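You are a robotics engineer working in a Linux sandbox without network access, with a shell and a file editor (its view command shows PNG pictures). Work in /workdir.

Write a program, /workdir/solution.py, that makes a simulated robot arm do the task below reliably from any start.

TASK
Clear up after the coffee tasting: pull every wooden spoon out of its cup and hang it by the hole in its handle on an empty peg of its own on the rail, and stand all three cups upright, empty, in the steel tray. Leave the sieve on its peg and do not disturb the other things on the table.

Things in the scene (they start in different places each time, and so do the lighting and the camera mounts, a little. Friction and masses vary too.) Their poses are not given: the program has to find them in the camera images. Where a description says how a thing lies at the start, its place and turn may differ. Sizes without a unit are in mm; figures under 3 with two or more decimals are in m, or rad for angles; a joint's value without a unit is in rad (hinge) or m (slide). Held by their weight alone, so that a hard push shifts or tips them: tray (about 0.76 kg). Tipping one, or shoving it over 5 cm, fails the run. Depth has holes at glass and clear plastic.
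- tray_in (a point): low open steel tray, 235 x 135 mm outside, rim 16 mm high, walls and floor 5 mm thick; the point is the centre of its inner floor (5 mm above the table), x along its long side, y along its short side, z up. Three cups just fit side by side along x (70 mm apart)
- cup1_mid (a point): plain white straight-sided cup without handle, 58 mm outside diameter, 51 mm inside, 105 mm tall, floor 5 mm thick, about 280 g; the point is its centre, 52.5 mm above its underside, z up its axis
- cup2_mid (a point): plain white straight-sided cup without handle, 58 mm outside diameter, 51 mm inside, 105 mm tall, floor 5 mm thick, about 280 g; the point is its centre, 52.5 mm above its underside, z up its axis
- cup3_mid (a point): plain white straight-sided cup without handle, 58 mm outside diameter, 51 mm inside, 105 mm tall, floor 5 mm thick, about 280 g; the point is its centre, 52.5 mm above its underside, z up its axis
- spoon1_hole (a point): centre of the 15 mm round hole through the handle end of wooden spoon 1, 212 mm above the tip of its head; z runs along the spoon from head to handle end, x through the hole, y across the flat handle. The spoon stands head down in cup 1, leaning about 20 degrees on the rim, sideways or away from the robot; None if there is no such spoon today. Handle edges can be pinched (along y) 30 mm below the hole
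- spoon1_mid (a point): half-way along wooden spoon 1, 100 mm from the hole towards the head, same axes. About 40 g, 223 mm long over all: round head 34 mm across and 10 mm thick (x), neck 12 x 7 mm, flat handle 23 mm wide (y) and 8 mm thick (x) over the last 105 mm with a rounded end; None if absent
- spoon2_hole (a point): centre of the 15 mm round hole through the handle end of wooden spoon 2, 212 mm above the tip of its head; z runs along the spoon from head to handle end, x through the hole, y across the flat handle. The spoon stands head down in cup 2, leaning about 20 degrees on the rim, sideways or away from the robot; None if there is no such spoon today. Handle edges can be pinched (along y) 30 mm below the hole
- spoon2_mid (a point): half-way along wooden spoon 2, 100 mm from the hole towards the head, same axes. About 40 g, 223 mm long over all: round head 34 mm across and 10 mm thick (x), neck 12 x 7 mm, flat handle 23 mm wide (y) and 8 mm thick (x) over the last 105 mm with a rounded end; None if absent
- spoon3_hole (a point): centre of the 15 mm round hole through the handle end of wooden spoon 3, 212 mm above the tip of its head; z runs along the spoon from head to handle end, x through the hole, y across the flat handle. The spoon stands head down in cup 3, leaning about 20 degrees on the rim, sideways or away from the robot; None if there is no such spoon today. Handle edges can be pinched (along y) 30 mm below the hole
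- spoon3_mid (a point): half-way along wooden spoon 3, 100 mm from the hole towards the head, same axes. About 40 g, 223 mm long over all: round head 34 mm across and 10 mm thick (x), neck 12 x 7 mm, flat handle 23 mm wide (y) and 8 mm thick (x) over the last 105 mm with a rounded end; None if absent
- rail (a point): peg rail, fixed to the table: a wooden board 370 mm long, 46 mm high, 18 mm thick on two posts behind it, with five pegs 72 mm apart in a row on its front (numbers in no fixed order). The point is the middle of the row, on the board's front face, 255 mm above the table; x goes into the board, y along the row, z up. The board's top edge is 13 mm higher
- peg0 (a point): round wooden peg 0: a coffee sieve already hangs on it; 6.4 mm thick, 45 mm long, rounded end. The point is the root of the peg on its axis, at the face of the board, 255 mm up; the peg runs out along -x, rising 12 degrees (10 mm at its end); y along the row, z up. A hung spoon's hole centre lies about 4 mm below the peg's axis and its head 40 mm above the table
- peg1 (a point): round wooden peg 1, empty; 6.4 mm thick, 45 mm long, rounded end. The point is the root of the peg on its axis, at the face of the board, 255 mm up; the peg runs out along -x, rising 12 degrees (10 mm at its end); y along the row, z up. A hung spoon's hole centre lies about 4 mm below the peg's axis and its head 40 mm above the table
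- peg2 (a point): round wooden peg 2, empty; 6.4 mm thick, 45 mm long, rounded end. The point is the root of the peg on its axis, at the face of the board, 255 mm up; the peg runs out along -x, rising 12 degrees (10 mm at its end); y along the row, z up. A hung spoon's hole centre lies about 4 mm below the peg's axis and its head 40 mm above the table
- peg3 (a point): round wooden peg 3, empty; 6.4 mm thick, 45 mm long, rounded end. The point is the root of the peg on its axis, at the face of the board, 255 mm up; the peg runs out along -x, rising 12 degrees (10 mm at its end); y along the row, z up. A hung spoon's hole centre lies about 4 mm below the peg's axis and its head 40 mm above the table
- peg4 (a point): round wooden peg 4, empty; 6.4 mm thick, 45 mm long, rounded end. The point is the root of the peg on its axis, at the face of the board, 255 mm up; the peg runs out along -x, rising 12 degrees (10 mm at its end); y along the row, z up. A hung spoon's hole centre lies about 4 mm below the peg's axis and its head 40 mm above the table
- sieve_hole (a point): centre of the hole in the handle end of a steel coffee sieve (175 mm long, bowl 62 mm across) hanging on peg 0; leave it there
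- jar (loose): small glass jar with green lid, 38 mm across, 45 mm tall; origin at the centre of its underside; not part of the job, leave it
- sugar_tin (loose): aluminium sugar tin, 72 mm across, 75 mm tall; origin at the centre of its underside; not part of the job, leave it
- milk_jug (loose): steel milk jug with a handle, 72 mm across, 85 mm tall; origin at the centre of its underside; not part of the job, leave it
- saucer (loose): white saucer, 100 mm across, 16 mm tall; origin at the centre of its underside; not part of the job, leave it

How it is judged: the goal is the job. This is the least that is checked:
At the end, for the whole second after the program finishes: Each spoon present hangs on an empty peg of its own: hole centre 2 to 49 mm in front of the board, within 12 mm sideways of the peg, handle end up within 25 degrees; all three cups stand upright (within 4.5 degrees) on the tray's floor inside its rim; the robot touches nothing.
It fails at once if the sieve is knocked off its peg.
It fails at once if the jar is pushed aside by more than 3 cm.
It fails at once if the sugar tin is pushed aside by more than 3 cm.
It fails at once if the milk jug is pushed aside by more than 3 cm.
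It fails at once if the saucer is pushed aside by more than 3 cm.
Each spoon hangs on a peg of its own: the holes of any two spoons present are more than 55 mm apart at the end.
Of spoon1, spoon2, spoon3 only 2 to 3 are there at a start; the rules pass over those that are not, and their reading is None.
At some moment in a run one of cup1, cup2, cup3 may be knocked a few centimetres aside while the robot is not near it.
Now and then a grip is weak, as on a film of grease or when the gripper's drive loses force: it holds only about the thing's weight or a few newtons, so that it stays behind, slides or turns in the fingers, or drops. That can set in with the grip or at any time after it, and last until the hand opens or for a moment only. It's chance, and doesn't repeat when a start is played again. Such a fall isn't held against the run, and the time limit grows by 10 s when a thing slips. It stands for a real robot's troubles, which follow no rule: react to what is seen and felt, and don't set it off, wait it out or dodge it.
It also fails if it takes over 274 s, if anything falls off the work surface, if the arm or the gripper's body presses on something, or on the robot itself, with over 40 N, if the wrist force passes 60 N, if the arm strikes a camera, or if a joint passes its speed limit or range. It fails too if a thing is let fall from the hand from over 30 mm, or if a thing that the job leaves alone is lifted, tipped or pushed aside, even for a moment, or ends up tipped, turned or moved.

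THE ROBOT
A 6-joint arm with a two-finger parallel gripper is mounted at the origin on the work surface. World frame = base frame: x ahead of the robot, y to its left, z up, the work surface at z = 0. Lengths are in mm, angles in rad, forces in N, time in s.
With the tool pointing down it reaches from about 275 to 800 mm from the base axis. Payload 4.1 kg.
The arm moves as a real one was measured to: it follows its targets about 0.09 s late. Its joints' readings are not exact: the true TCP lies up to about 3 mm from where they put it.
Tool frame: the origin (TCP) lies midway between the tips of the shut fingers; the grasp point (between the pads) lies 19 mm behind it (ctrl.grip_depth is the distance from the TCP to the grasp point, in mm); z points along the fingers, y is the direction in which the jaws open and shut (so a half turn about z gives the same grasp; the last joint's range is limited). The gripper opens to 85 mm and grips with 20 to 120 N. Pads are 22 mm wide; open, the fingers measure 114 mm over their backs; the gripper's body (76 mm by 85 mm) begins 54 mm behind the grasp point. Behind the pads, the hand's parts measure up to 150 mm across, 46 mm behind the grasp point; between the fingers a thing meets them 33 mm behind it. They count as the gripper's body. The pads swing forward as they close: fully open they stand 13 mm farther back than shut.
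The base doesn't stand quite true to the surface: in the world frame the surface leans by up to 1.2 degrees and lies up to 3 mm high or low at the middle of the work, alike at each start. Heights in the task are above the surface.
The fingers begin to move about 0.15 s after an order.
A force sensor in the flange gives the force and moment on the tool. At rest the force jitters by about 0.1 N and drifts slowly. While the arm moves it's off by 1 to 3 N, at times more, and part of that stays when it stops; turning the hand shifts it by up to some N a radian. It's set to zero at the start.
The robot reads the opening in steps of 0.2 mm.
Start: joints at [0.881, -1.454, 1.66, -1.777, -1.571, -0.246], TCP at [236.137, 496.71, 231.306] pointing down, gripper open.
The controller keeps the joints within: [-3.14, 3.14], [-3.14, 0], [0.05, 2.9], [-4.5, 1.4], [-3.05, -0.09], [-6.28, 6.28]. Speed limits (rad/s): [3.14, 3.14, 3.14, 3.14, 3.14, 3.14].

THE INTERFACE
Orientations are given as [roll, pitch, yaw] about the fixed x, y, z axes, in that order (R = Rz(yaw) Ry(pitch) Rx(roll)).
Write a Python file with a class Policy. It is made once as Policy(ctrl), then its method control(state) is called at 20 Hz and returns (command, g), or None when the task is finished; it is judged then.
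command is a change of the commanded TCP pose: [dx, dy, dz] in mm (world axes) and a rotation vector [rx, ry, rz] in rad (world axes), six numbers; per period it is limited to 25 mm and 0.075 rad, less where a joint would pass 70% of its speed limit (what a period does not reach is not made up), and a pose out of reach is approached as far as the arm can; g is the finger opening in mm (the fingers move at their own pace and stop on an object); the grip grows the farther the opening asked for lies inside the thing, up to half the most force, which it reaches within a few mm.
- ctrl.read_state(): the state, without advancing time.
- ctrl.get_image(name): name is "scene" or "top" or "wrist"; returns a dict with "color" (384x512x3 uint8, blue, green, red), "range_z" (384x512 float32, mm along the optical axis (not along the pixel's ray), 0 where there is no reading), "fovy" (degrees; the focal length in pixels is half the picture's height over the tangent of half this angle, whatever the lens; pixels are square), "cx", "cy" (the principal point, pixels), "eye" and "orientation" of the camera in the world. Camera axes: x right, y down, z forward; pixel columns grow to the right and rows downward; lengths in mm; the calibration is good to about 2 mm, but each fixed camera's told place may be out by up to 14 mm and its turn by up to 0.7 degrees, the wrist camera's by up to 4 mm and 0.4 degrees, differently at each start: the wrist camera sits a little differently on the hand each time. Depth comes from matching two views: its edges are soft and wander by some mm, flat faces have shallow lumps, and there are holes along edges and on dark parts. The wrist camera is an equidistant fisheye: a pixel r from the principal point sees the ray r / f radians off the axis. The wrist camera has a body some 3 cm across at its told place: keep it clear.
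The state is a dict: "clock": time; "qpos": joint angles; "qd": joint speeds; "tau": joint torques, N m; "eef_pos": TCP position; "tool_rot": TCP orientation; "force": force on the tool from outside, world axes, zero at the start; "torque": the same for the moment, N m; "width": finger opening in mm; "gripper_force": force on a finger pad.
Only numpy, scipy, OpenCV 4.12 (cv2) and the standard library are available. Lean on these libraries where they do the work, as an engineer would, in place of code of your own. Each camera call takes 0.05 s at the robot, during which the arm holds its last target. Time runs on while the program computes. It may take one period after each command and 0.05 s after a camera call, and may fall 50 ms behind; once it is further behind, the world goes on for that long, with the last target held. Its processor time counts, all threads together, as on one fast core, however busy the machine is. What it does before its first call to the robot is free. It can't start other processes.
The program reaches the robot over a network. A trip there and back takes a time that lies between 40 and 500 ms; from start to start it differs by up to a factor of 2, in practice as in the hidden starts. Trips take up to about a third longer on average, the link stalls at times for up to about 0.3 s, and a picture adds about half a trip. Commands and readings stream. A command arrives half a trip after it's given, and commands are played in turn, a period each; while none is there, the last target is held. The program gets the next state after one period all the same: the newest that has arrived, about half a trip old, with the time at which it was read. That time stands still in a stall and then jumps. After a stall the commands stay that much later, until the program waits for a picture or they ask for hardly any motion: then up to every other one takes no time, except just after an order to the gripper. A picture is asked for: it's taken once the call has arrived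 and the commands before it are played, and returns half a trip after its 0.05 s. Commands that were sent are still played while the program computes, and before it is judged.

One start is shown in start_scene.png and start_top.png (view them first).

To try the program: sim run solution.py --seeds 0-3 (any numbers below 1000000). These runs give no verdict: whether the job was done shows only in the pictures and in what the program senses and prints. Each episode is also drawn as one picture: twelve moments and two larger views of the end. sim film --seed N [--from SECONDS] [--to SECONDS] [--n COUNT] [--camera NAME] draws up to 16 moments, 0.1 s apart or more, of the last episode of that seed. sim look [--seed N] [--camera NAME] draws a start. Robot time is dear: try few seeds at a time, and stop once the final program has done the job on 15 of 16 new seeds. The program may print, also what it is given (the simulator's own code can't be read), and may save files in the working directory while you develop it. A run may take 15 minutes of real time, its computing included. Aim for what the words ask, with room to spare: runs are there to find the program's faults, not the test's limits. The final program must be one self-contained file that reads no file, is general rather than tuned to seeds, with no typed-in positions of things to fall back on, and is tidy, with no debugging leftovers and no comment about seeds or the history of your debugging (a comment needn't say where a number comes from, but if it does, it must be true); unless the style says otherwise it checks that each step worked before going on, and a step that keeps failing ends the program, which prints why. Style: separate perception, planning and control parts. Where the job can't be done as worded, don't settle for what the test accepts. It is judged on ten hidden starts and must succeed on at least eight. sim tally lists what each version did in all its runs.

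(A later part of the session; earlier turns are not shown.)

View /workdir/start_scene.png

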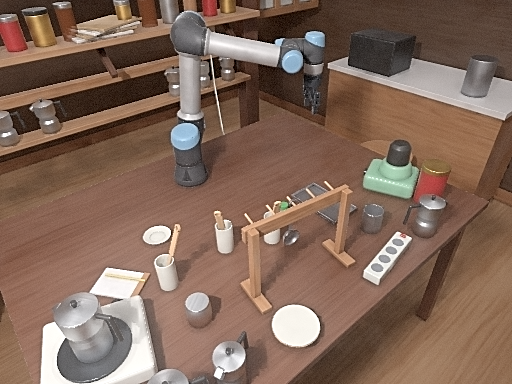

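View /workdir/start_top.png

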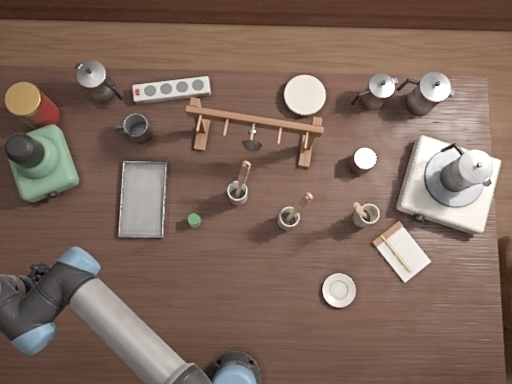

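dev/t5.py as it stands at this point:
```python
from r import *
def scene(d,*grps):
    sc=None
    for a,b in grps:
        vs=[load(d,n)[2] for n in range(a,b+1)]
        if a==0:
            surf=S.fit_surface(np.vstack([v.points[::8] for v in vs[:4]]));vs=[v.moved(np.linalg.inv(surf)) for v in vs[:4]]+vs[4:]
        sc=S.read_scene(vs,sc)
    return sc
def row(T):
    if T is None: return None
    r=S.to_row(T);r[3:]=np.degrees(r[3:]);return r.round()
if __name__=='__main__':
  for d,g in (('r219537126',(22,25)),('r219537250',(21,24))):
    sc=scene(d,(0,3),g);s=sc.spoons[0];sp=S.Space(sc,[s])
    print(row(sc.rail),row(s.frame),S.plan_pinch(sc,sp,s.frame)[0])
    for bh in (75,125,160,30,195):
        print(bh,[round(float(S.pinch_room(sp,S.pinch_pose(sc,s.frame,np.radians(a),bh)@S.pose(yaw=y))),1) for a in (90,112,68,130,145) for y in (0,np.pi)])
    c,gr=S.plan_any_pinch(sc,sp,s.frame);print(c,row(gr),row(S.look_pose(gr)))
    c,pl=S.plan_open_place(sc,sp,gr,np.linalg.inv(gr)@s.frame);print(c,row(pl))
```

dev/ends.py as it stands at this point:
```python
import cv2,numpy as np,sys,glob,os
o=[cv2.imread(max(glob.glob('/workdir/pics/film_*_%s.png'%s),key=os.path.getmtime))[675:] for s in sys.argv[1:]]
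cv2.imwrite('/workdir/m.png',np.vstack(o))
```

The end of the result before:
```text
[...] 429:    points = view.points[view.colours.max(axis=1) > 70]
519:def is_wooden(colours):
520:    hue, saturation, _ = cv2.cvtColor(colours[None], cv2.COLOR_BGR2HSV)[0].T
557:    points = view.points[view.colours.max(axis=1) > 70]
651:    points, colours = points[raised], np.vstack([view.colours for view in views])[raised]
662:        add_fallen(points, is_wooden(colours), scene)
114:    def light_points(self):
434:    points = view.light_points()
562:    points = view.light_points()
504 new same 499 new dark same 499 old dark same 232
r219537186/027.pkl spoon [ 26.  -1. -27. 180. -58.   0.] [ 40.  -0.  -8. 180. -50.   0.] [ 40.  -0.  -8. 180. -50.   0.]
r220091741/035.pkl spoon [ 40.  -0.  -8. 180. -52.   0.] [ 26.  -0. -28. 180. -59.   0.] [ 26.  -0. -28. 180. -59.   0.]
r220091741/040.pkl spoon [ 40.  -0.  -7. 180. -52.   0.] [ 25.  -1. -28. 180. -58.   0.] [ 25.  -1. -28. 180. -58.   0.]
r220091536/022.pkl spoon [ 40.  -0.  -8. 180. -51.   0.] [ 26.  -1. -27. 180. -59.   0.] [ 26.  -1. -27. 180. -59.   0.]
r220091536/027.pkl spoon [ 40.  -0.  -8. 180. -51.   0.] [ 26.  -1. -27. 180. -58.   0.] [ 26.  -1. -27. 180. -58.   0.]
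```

```bash
cd /workdir/dev && cat > t17.py <<'EOF'
from t5 import *
import old_solution as O
for d,n in (('r219537186',27),('r220091741',35),('r220091741',40),('r220091536',22),('r220091536',27)):
    sc=scene(d,(0,3));v=load(d,n)[2];p=S.local(sc.rail,v.tool[:3,3]);peg=np.argmin(np.abs(S.PEG_OFFSETS-p[1]))
    root=S.measure_peg(load(d,n-1)[2],S.peg_root(sc.rail,peg))
    print(d,n,'tool in rail frame',p.round(),row(O.measure_held_spoon(v,root)),row(S.measure_held_spoon(v,root)))
EOF
python3 t17.py
```

```text
r219537186 27 tool in rail frame [-15. -72. -34.] [ 26.  -1. -27. 180. -58.   0.] [ 26.  -1. -27. 180. -58.   0.]
r220091741 35 tool in rail frame [-15.  73. -31.] [ 26.  -0. -28. 180. -59.   0.] [ 26.  -0. -28. 180. -59.   0.]
r220091741 40 tool in rail frame [-15. -71. -32.] [ 25.  -1. -28. 180. -59.   0.] [ 25.  -1. -28. 180. -59.   0.]
r220091536 22 tool in rail frame [-15.  -1. -34.] [ 26.  -1. -27. 180. -59.   0.] [ 26.  -1. -27. 180. -59.   0.]
r220091536 27 tool in rail frame [-16. -73. -34.] [ 26.  -0. -27. 180. -59.   0.] [ 26.  -1. -27. 180. -59.   0.]
```

```bash
cd /workdir && md5sum solution.py && sim run solution.py --seeds 400-403 && python3 dev/ends.py 400 401 402 403
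```

View /workdir/m.png

```text
7d5c1448f964945046fafa7084a2341d  solution.py
seed 400: ran (94.29 s, 1.66 s of it while the program computed)
  peaks (forces smoothed over 0.04 s; joint_speed as a share of its limit): {'wrist_N': 9.9, 'joint_speed': 0.53}
  printed:
       7.7 s  survey: 0 of 3 cups in the tray, 0 of 2 spoons hung, 0 things fallen
      21.2 s  spoon hung, 26 mm in front of the board
      32.5 s  spoon hung, 26 mm in front of the board
      48.2 s  cup placed, 1.3 mm from the middle of its place
      65.7 s  cup placed, 1.1 mm from the middle of its place
      85.4 s  cup placed, 1.2 mm from the middle of its place
      92.7 s  survey: 3 of 3 cups in the tray, 2 of 2 spoons hung, 0 things fallen
      92.7 s  done: the spoons hang on the rail and the cups stand in the tray
seed 401: ran (128.82 s, 2.34 s of it while the program computed)
  peaks (forces smoothed over 0.04 s; joint_speed as a share of its limit): {'wrist_N': 9.62, 'joint_speed': 0.52}
  printed:
       7.4 s  survey: 0 of 3 cups in the tray, 0 of 3 spoons hung, 0 things fallen
      20.6 s  spoon hung, 11 mm in front of the board
      28.7 s  hang spoon failed: the spoon slipped out of the fingers
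      36.6 s  survey: 0 of 3 cups in the tray, 1 of 3 spoons hung, 0 things fallen
      49.7 s  spoon hung, 10 mm in front of the board
      61.0 s  spoon hung, 9 mm in front of the board
      78.1 s  cup placed, 1.6 mm from the middle of its place
      99.5 s  cup placed, 1.3 mm from the middle of its place
     120.5 s  cup placed, 0.8 mm from the middle of its place
     127.2 s  survey: 3 of 3 cups in the tray, 3 of 3 spoons hung, 0 things fallen
     127.2 s  done: the spoons hang on the rail and the cups stand in the tray
seed 402: ran (110.17 s, 2.16 s of it while the program computed)
  peaks (forces smoothed over 0.04 s; joint_speed as a share of its limit): {'wrist_N': 10.37, 'joint_speed': 0.54}
  printed:
       7.6 s  survey: 0 of 3 cups in the tray, 0 of 3 spoons hung, 0 things fallen
      21.1 s  spoon hung, 26 mm in front of the board
      32.8 s  spoon hung, 26 mm in front of the board
      45.5 s  spoon hung, 25 mm in front of the board
      62.2 s  cup placed, 1.4 mm from the middle of its place
      80.8 s  cup placed, 1.9 mm from the middle of its place
     101.2 s  cup placed, 1.3 mm from the middle of its place
     108.5 s  survey: 3 of 3 cups in the tray, 3 of 3 spoons hung, 0 things fallen
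     108.5 s  done: the spoons hang on the rail and the cups stand in the tray
seed 403: ran (131.47 s, 1.95 s of it while the program computed)
  peaks (forces smoothed over 0.04 s; joint_speed as a share of its limit): {'wrist_N': 10.25, 'joint_speed': 0.52}
  printed:
       7.8 s  survey: 0 of 3 cups in the tray, 0 of 3 spoons hung, 0 things fallen
      20.3 s  spoon hung, 26 mm in front of the board
      34.4 s  spoon hung, 25 mm in front of the board
      55.6 s  cup placed, 2.2 mm from the middle of its place
      78.0 s  cup placed, 1.9 mm from the middle of its place
      89.8 s  cup stood in the open
     101.5 s  spoon hung, 26 mm in front of the board
     120.7 s  cup placed, 1.5 mm from the middle of its place
     129.8 s  survey: 3 of 3 cups in the tray, 3 of 3 spoons hung, 0 things fallen
     129.8 s  done: the spoons hang on the rail and the cups stand in the tray
seed 400 drawn, picture: /workdir/pics/film_66_400.png
seed 401 drawn, picture: /workdir/pics/film_66_401.png
seed 402 drawn, picture: /workdir/pics/film_66_402.png
seed 403 drawn, picture: /workdir/pics/film_66_403.png
4 run
```

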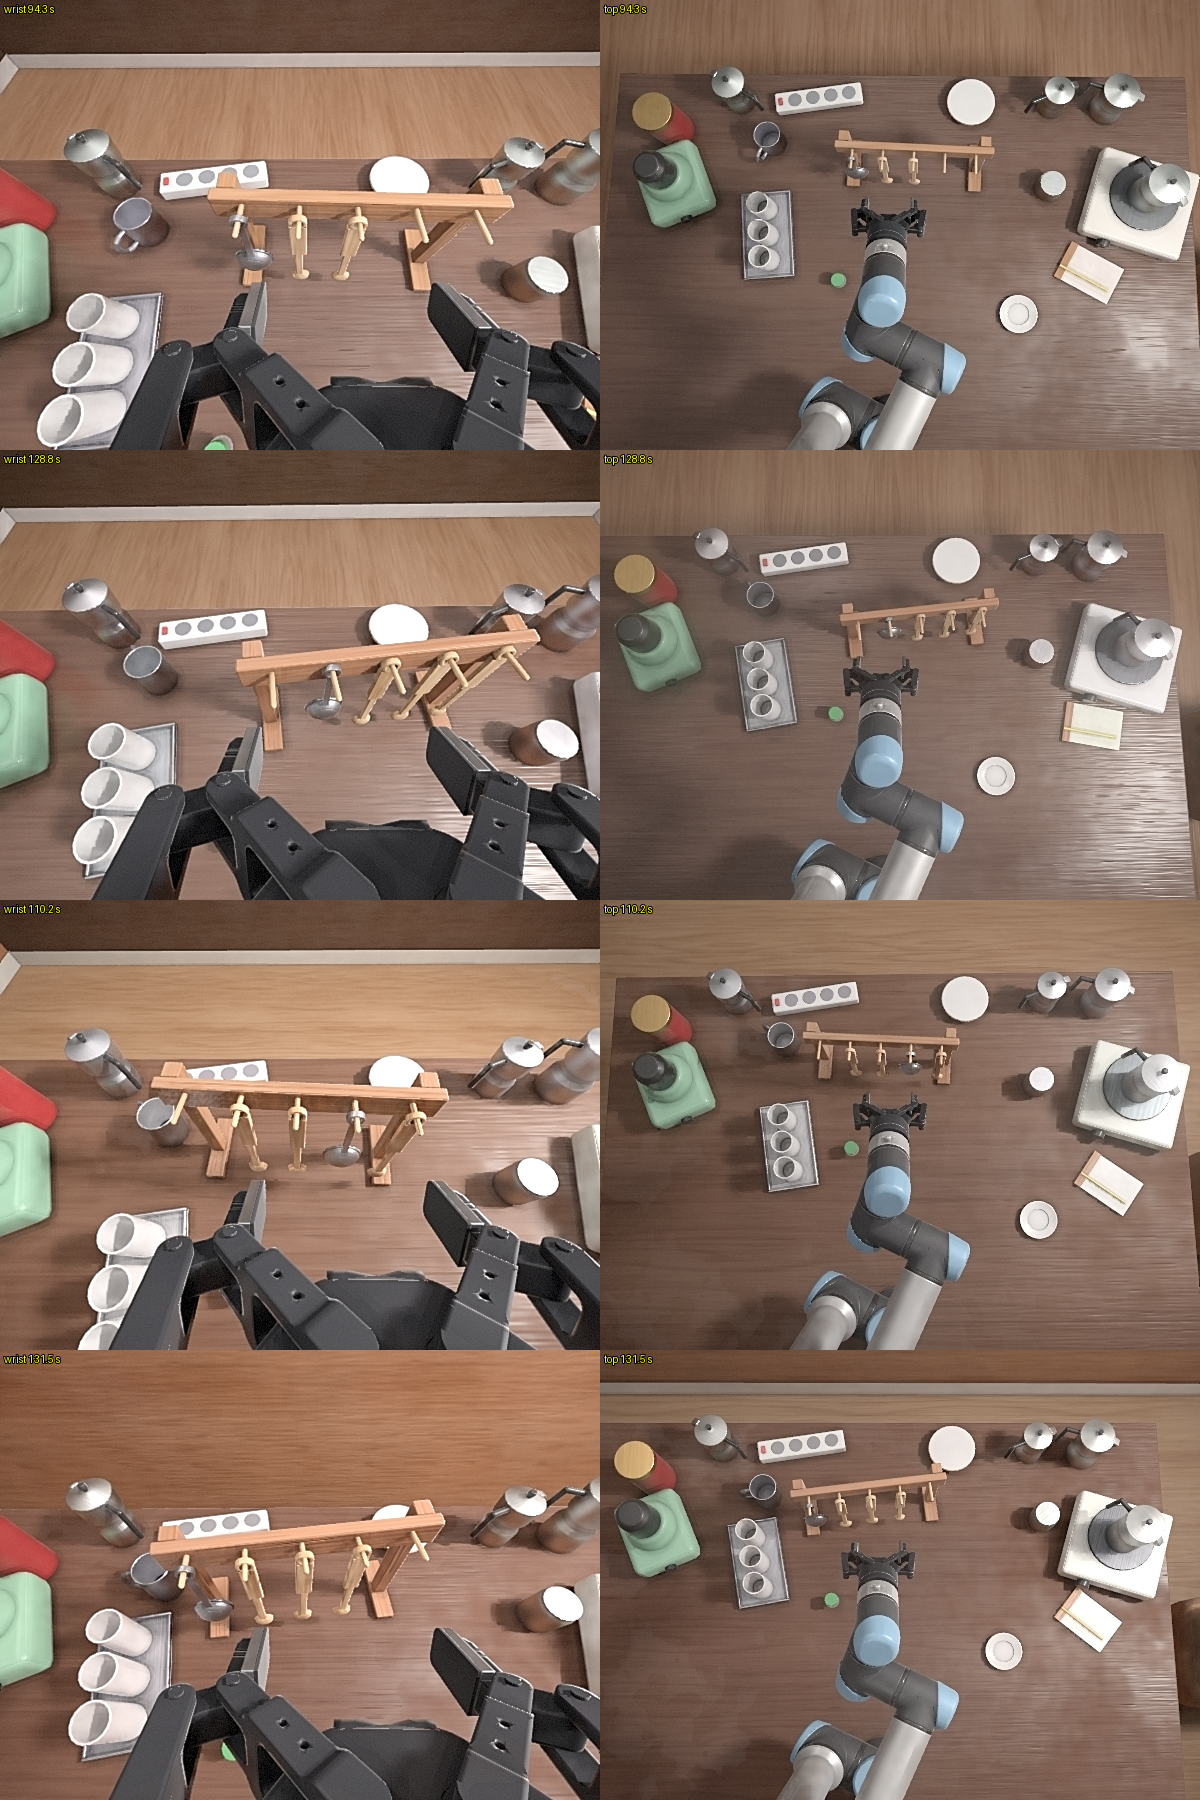

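```bash
cd /workdir && sim run solution.py --seeds 404-407 && python3 dev/ends.py 404 405 406 407; sim tally | tail -1
```

View /workdir/m.png

```text
seed 404: ran (136.92 s, 2.15 s of it while the program computed)
  peaks (forces smoothed over 0.04 s; joint_speed as a share of its limit): {'wrist_N': 10.1, 'joint_speed': 0.52}
  printed:
       7.6 s  survey: 0 of 3 cups in the tray, 0 of 2 spoons hung, 0 things fallen
      21.2 s  spoon hung, 26 mm in front of the board
      33.5 s  hang spoon failed: the grip on the spoon is weak
      41.4 s  survey: 0 of 3 cups in the tray, 1 of 2 spoons hung, 0 things fallen
      54.5 s  spoon hung, 27 mm in front of the board
      63.3 s  move cup failed: the cup is slipping in the fingers
      70.6 s  survey: 0 of 3 cups in the tray, 2 of 2 spoons hung, 0 things fallen
      88.6 s  cup placed, 1.6 mm from the middle of its place
     108.3 s  cup placed, 1.5 mm from the middle of its place
     128.3 s  cup placed, 1.0 mm from the middle of its place
     135.3 s  survey: 3 of 3 cups in the tray, 2 of 2 spoons hung, 0 things fallen
     135.3 s  done: the spoons hang on the rail and the cups stand in the tray
seed 405: ran (103.82 s, 1.88 s of it while the program computed)
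  peaks (forces smoothed over 0.04 s; joint_speed as a share of its limit): {'wrist_N': 10.1, 'joint_speed': 0.51}
  printed:
       7.6 s  survey: 0 of 3 cups in the tray, 0 of 3 spoons hung, 0 things fallen
      19.7 s  spoon hung, 25 mm in front of the board
      31.6 s  spoon hung, 25 mm in front of the board
      43.3 s  spoon hung, 24 mm in front of the board
      58.0 s  cup placed, 1.3 mm from the middle of its place
      76.2 s  cup placed, 1.1 mm from the middle of its place
      95.4 s  cup placed, 1.2 mm from the middle of its place
     102.2 s  survey: 3 of 3 cups in the tray, 3 of 3 spoons hung, 0 things fallen
     102.2 s  done: the spoons hang on the rail and the cups stand in the tray
seed 406: ran (100.36 s, 1.83 s of it while the program computed)
  peaks (forces smoothed over 0.04 s; joint_speed as a share of its limit): {'wrist_N': 8.99, 'joint_speed': 0.51}
  printed:
       7.8 s  survey: 0 of 3 cups in the tray, 0 of 2 spoons hung, 0 things fallen
      20.3 s  spoon hung, 27 mm in front of the board
      32.2 s  spoon hung, 26 mm in front of the board
      50.8 s  cup placed, 1.9 mm from the middle of its place
      70.5 s  cup placed, 1.7 mm from the middle of its place
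      91.5 s  cup placed, 1.4 mm from the middle of its place
      98.7 s  survey: 3 of 3 cups in the tray, 2 of 2 spoons hung, 0 things fallen
      98.7 s  done: the spoons hang on the rail and the cups stand in the tray
seed 407: ran (109.23 s, 2.33 s of it while the program computed)
  peaks (forces smoothed over 0.04 s; joint_speed as a share of its limit): {'wrist_N': 8.69, 'joint_speed': 0.51}
  printed:
       7.9 s  survey: 0 of 3 cups in the tray, 0 of 3 spoons hung, 0 things fallen
      20.6 s  spoon hung, 18 mm in front of the board
      33.8 s  spoon hung, 26 mm in front of the board
      44.8 s  spoon hung, 18 mm in front of the board
      61.9 s  cup placed, 1.8 mm from the middle of its place
      80.1 s  cup placed, 1.6 mm from the middle of its place
     100.2 s  cup placed, 1.4 mm from the middle of its place
     107.5 s  survey: 3 of 3 cups in the tray, 3 of 3 spoons hung, 0 things fallen
     107.5 s  done: the spoons hang on the rail and the cups stand in the tray
seed 404 drawn, picture: /workdir/pics/film_70_404.png
seed 405 drawn, picture: /workdir/pics/film_70_405.png
seed 406 drawn, picture: /workdir/pics/film_70_406.png
seed 407 drawn, picture: /workdir/pics/film_70_407.png
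4 run
version 21, solution.py as it stands: 8 runs, on seeds 400-407; peak wrist force 10 N, highest fall 0 mm, largest shift of a thing to be left alone 0 mm
```

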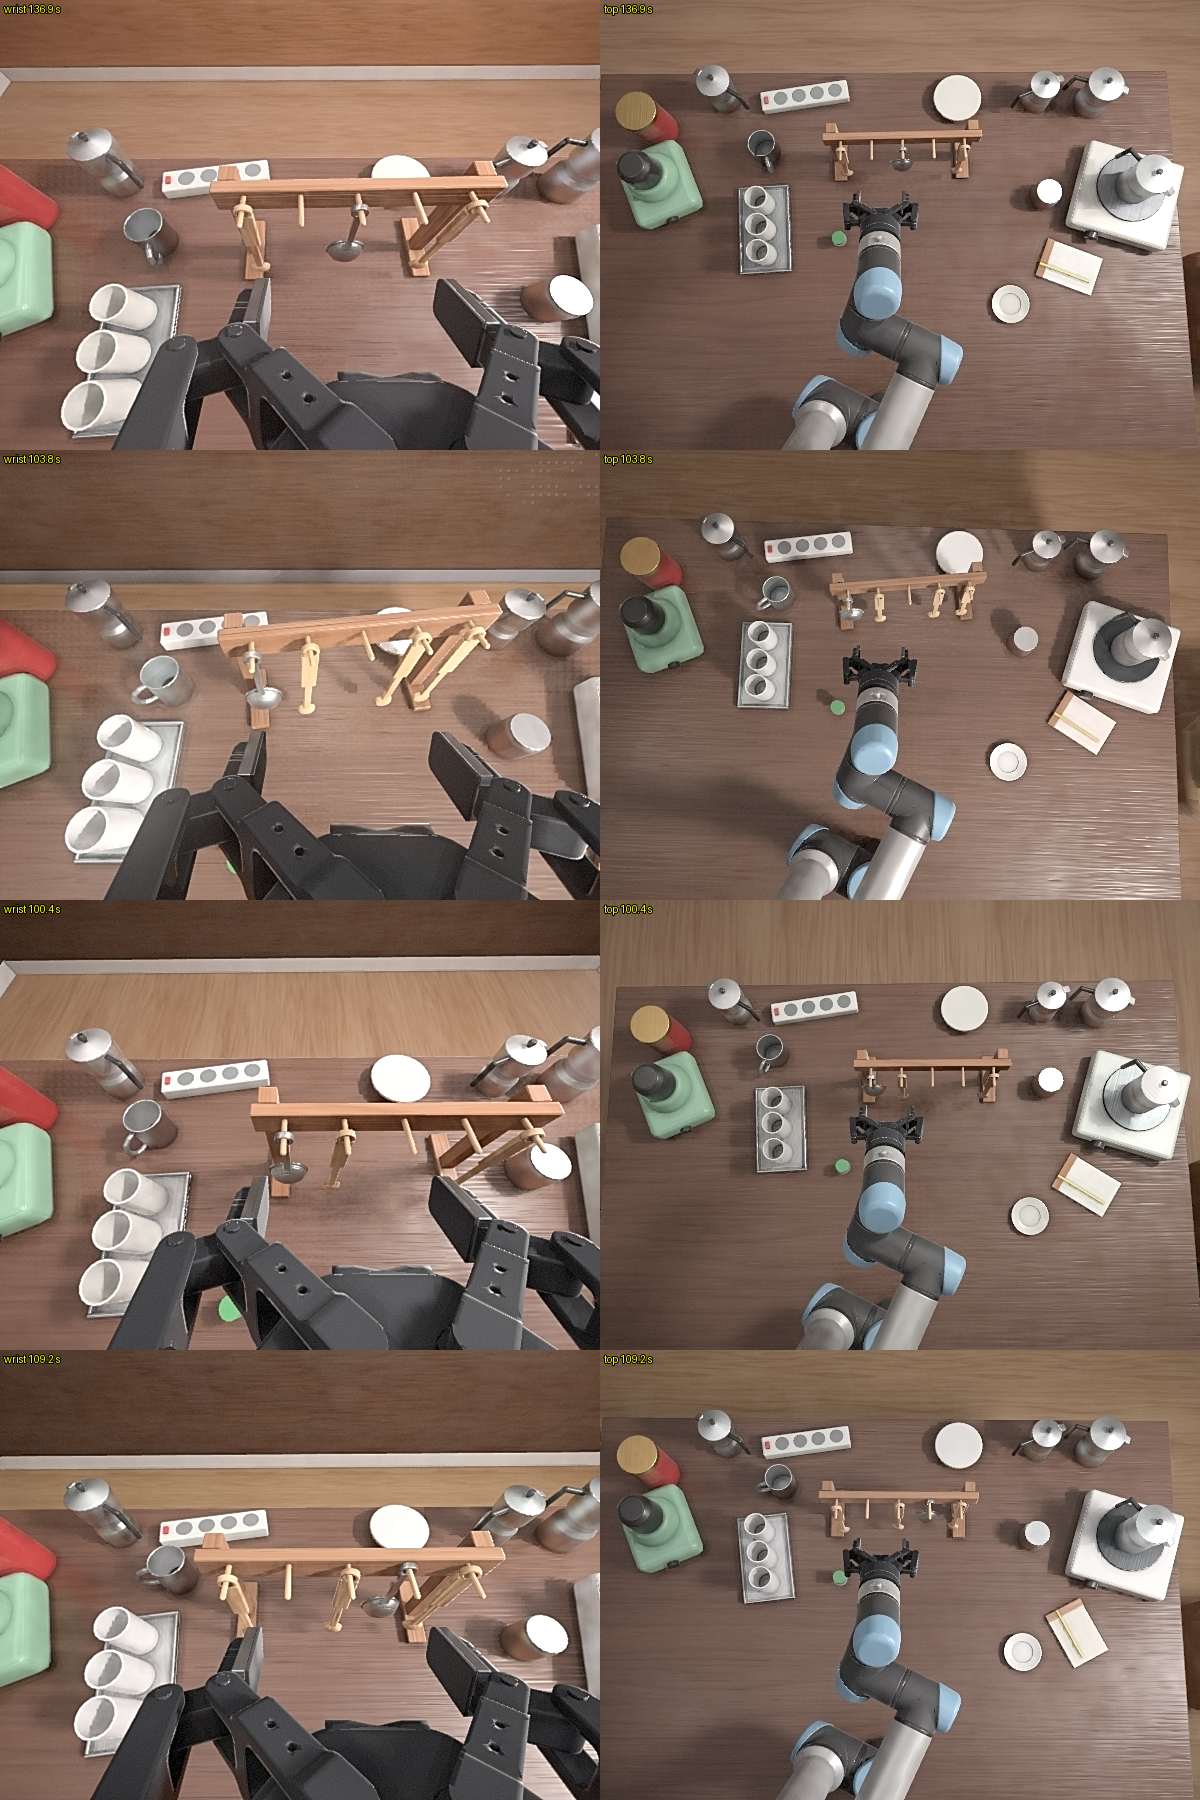

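```bash
cd /workdir && sim run solution.py --seeds 408-411 && python3 dev/ends.py 408 409 410 411; sim tally | tail -1
```

View /workdir/m.png

```text
seed 408: ran (124.85 s, 2.58 s of it while the program computed)
  peaks (forces smoothed over 0.04 s; joint_speed as a share of its limit): {'wrist_N': 11.93, 'joint_speed': 0.51}
  printed:
       7.6 s  survey: 0 of 3 cups in the tray, 0 of 3 spoons hung, 0 things fallen
      19.6 s  spoon hung, 27 mm in front of the board
      27.3 s  hang spoon failed: the spoon slipped out of the fingers
      35.5 s  survey: 0 of 3 cups in the tray, 1 of 3 spoons hung, 0 things fallen
      48.9 s  spoon hung, 25 mm in front of the board
      62.4 s  spoon hung, 24 mm in front of the board
      78.6 s  cup placed, 1.6 mm from the middle of its place
      96.3 s  cup placed, 1.5 mm from the middle of its place
     115.9 s  cup placed, 1.6 mm from the middle of its place
     123.1 s  survey: 3 of 3 cups in the tray, 3 of 3 spoons hung, 0 things fallen
     123.1 s  done: the spoons hang on the rail and the cups stand in the tray
seed 409: ran (117.19 s, 2.69 s of it while the program computed)
  peaks (forces smoothed over 0.04 s; joint_speed as a share of its limit): {'wrist_N': 9.04, 'joint_speed': 0.52}
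  printed:
       7.6 s  survey: 0 of 3 cups in the tray, 0 of 2 spoons hung, 0 things fallen
      16.5 s  hang spoon failed: the spoon slipped out of the fingers
      24.7 s  survey: 0 of 3 cups in the tray, 0 of 2 spoons hung, 0 things fallen
      38.5 s  spoon hung, 24 mm in front of the board
      50.0 s  spoon hung, 27 mm in front of the board
      67.9 s  cup placed, 1.4 mm from the middle of its place
      88.1 s  cup placed, 1.2 mm from the middle of its place
     108.5 s  cup placed, 1.5 mm from the middle of its place
     115.5 s  survey: 3 of 3 cups in the tray, 2 of 2 spoons hung, 0 things fallen
     115.5 s  done: the spoons hang on the rail and the cups stand in the tray
seed 410: ran (122.08 s, 2.23 s of it while the program computed)
  peaks (forces smoothed over 0.04 s; joint_speed as a share of its limit): {'wrist_N': 11.05, 'joint_speed': 0.5}
  printed:
       7.7 s  survey: 0 of 3 cups in the tray, 0 of 2 spoons hung, 0 things fallen
      19.8 s  spoon hung, 28 mm in front of the board
      31.7 s  spoon hung, 27 mm in front of the board
      50.1 s  move cup failed: the cup does not stand in its place in the tray
      57.5 s  survey: 0 of 3 cups in the tray, 2 of 2 spoons hung, 0 things fallen
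      68.9 s  cup placed, 1.8 mm from the middle of its place
      90.7 s  cup placed, 1.5 mm from the middle of its place
     113.2 s  cup placed, 1.9 mm from the middle of its place
     120.4 s  survey: 3 of 3 cups in the tray, 2 of 2 spoons hung, 0 things fallen
     120.4 s  done: the spoons hang on the rail and the cups stand in the tray
seed 411: ran (139.27 s, 3.04 s of it while the program computed)
  peaks (forces smoothed over 0.04 s; joint_speed as a share of its limit): {'wrist_N': 10.26, 'joint_speed': 0.51}
  printed:
       7.6 s  survey: 0 of 3 cups in the tray, 0 of 3 spoons hung, 0 things fallen
      21.1 s  spoon hung, 24 mm in front of the board
      23.1 s  hang spoon failed: the spoon is no longer where it was
      30.7 s  survey: 0 of 3 cups in the tray, 1 of 3 spoons hung, 0 things fallen
      45.2 s  spoon hung, 25 mm in front of the board
      56.8 s  spoon hung, 25 mm in front of the board
      74.5 s  cup placed, 0.7 mm from the middle of its place
      84.4 s  move cup failed: the cup is slipping in the fingers
      92.5 s  survey: 1 of 3 cups in the tray, 3 of 3 spoons hung, 0 things fallen
     110.3 s  cup placed, 0.9 mm from the middle of its place
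     130.6 s  cup placed, 0.6 mm from the middle of its place
     137.6 s  survey: 3 of 3 cups in the tray, 3 of 3 spoons hung, 0 things fallen
     137.6 s  done: the spoons hang on the rail and the cups stand in the tray
seed 408 drawn, picture: /workdir/pics/film_74_408.png
seed 409 drawn, picture: /workdir/pics/film_74_409.png
seed 410 drawn, picture: /workdir/pics/film_74_410.png
seed 411 drawn, picture: /workdir/pics/film_74_411.png
4 run
version 21, solution.py as it stands: 12 runs, on seeds 400-411; peak wrist force 12 N, highest fall 0 mm, largest shift of a thing to be left alone 0 mm
```

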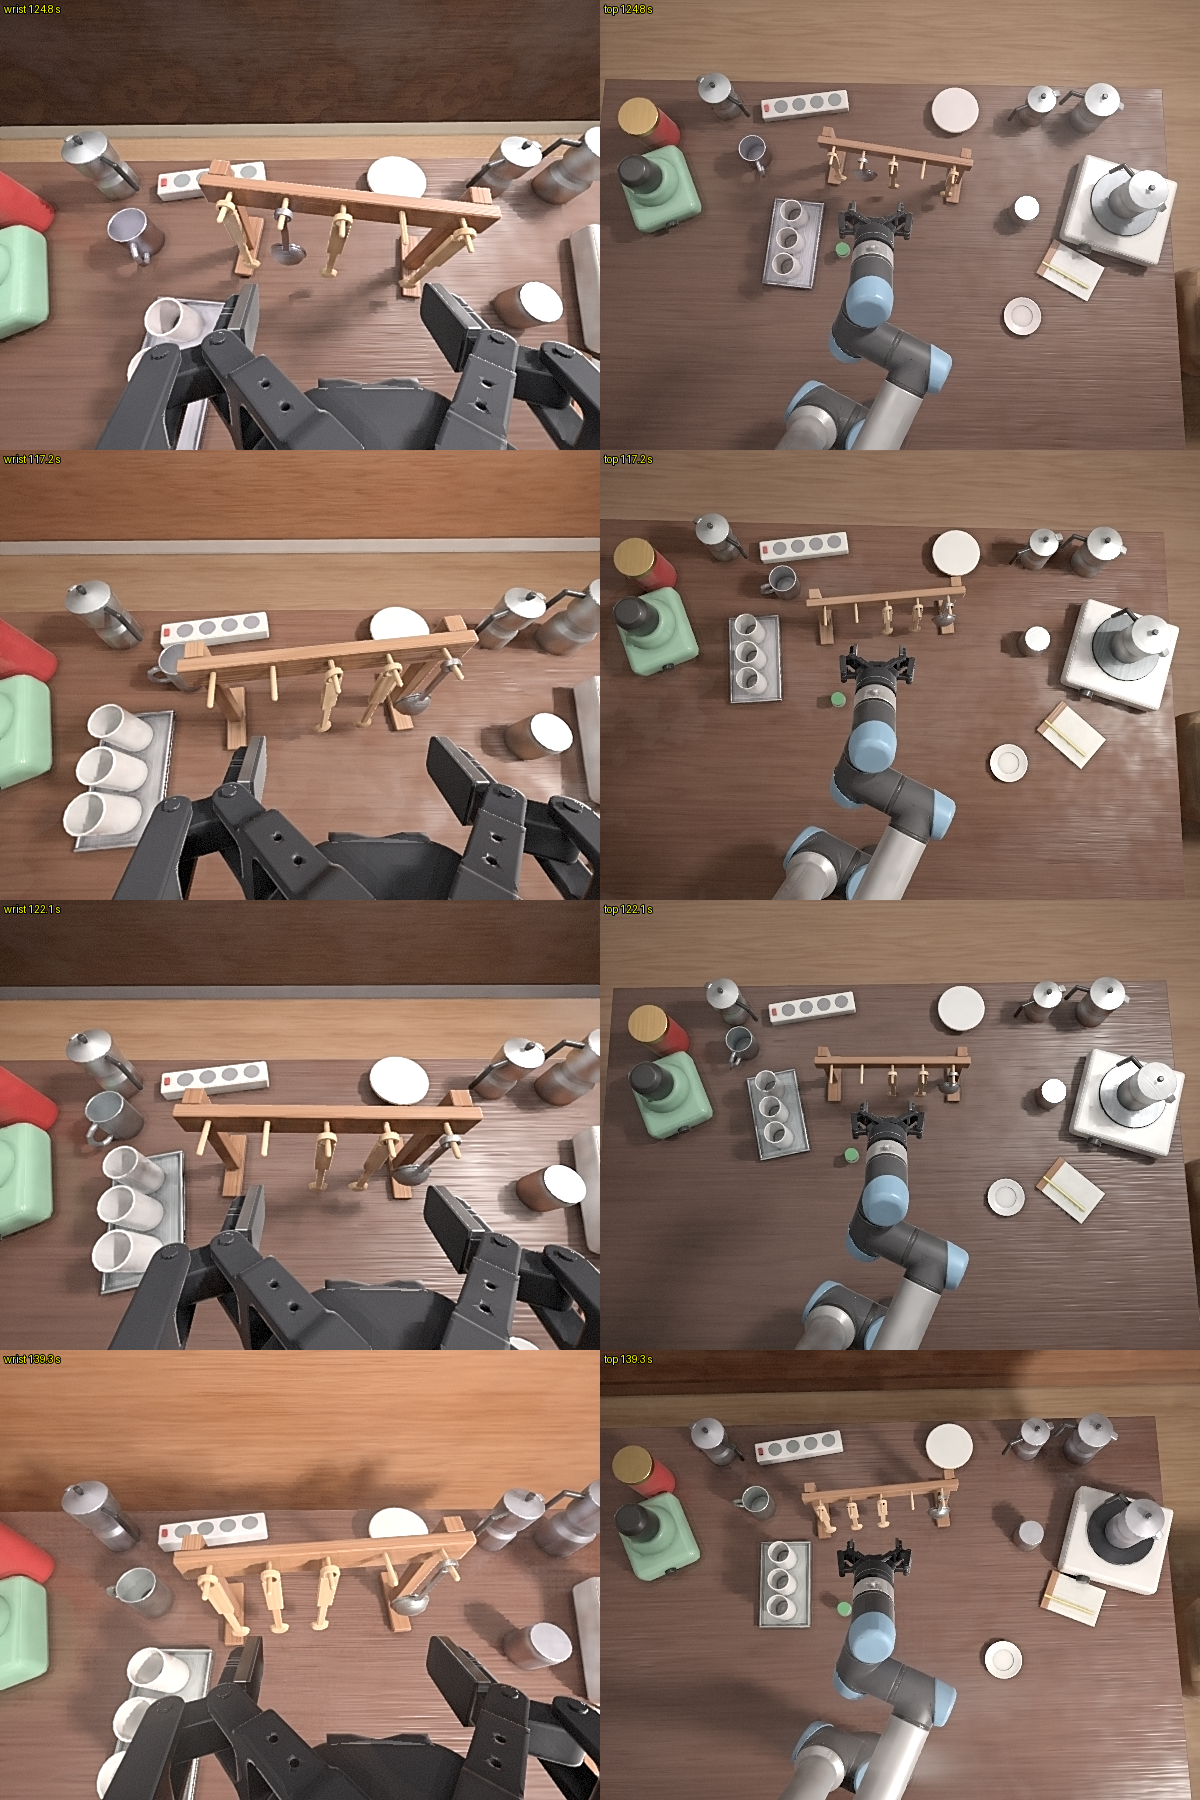

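```bash
cd /workdir && sim run solution.py --seeds 412-415 && python3 dev/ends.py 412 413 414 415; sim tally | tail -9; md5sum solution.py
```

View /workdir/m.png

```text
seed 412: ran (100.68 s, 1.8 s of it while the program computed)
  peaks (forces smoothed over 0.04 s; joint_speed as a share of its limit): {'wrist_N': 10.64, 'joint_speed': 0.5}
  printed:
       7.5 s  survey: 0 of 3 cups in the tray, 0 of 2 spoons hung, 0 things fallen
      21.4 s  spoon hung, 26 mm in front of the board
      33.5 s  spoon hung, 27 mm in front of the board
      49.2 s  cup placed, 1.5 mm from the middle of its place
      70.5 s  cup placed, 1.5 mm from the middle of its place
      92.2 s  cup placed, 1.3 mm from the middle of its place
      99.1 s  survey: 3 of 3 cups in the tray, 2 of 2 spoons hung, 0 things fallen
      99.1 s  done: the spoons hang on the rail and the cups stand in the tray
seed 413: ran (95.04 s, 1.41 s of it while the program computed)
  peaks (forces smoothed over 0.04 s; joint_speed as a share of its limit): {'wrist_N': 9.66, 'joint_speed': 0.48}
  printed:
       7.3 s  survey: 0 of 3 cups in the tray, 0 of 2 spoons hung, 0 things fallen
      18.9 s  spoon hung, 25 mm in front of the board
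      31.5 s  spoon hung, 26 mm in front of the board
      48.3 s  cup placed, 1.7 mm from the middle of its place
      66.4 s  cup placed, 1.3 mm from the middle of its place
      86.7 s  cup placed, 1.2 mm from the middle of its place
      93.4 s  survey: 3 of 3 cups in the tray, 2 of 2 spoons hung, 0 things fallen
      93.4 s  done: the spoons hang on the rail and the cups stand in the tray
seed 414: ran (103.84 s, 1.41 s of it while the program computed)
  peaks (forces smoothed over 0.04 s; joint_speed as a share of its limit): {'wrist_N': 10.08, 'joint_speed': 0.51}
  printed:
       7.6 s  survey: 0 of 3 cups in the tray, 0 of 2 spoons hung, 0 things fallen
      22.9 s  spoon hung, 24 mm in front of the board
      35.3 s  spoon hung, 25 mm in front of the board
      54.3 s  cup placed, 1.2 mm from the middle of its place
      74.1 s  cup placed, 1.0 mm from the middle of its place
      94.8 s  cup placed, 0.9 mm from the middle of its place
     102.2 s  survey: 3 of 3 cups in the tray, 2 of 2 spoons hung, 0 things fallen
     102.2 s  done: the spoons hang on the rail and the cups stand in the tray
seed 415: ran (141.43 s, 2.77 s of it while the program computed)
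  peaks (forces smoothed over 0.04 s; joint_speed as a share of its limit): {'wrist_N': 56.04, 'joint_speed': 0.52}
  printed:
       7.7 s  survey: 0 of 3 cups in the tray, 0 of 3 spoons hung, 0 things fallen
      19.7 s  spoon hung, 26 mm in front of the board
      30.8 s  spoon hung, 25 mm in front of the board
      44.6 s  spoon hung, 23 mm in front of the board
      53.3 s  move cup failed: bad grip: 56 mm and 6 N on a thing 58 mm wide
      62.5 s  survey: 0 of 3 cups in the tray, 3 of 3 spoons hung, 0 things fallen
      82.9 s  move cup failed: the cup does not stand in its place in the tray
      92.0 s  survey: 1 of 3 cups in the tray, 3 of 3 spoons hung, 0 things fallen
     111.7 s  cup placed, 1.9 mm from the middle of its place
     132.7 s  cup placed, 1.9 mm from the middle of its place
     139.7 s  survey: 3 of 3 cups in the tray, 3 of 3 spoons hung, 0 things fallen
     139.7 s  done: the spoons hang on the rail and the cups stand in the tray
seed 412 drawn, picture: /workdir/pics/film_78_412.png
seed 413 drawn, picture: /workdir/pics/film_78_413.png
seed 414 drawn, picture: /workdir/pics/film_78_414.png
seed 415 drawn, picture: /workdir/pics/film_78_415.png
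4 run
version 13, dbg2.py: 2 runs, on seeds 14-15; peak wrist force 18 N, highest fall 17 mm, largest shift of a thing to be left alone 0 mm
version 14, solution.py: 8 runs, on seeds 100-107; peak wrist force 12 N, highest fall 0 mm, largest shift of a thing to be left alone 0 mm
version 15, dbg.py: 1 runs, on seeds 106; peak wrist force 12 N, highest fall 0 mm, largest shift of a thing to be left alone 0 mm
version 16, solution.py: 9 runs, on seeds 106,200-207; peak wrist force 11 N, highest fall 0 mm, largest shift of a thing to be left alone 2 mm
version 17, dbg.py: 1 runs, on seeds 206; peak wrist force 10 N, highest fall 0 mm, largest shift of a thing to be left alone 0 mm
version 18, dbg.py: 1 runs, on seeds 202; peak wrist force 11 N, highest fall 0 mm, largest shift of a thing to be left alone 0 mm
version 19, dbg.py: 2 runs, on seeds 200,202; peak wrist force 9 N, highest fall 0 mm, largest shift of a thing to be left alone 0 mm
version 20, solution.py: 8 runs, on seeds 300-307; peak wrist force 13 N, highest fall 1 mm, largest shift of a thing to be left alone 0 mm
version 21, solution.py as it stands: 16 runs, on seeds 400-415; peak wrist force 56 N, highest fall 0 mm, largest shift of a thing to be left alone 0 mm
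7d5c1448f964945046fafa7084a2341d  solution.py
```

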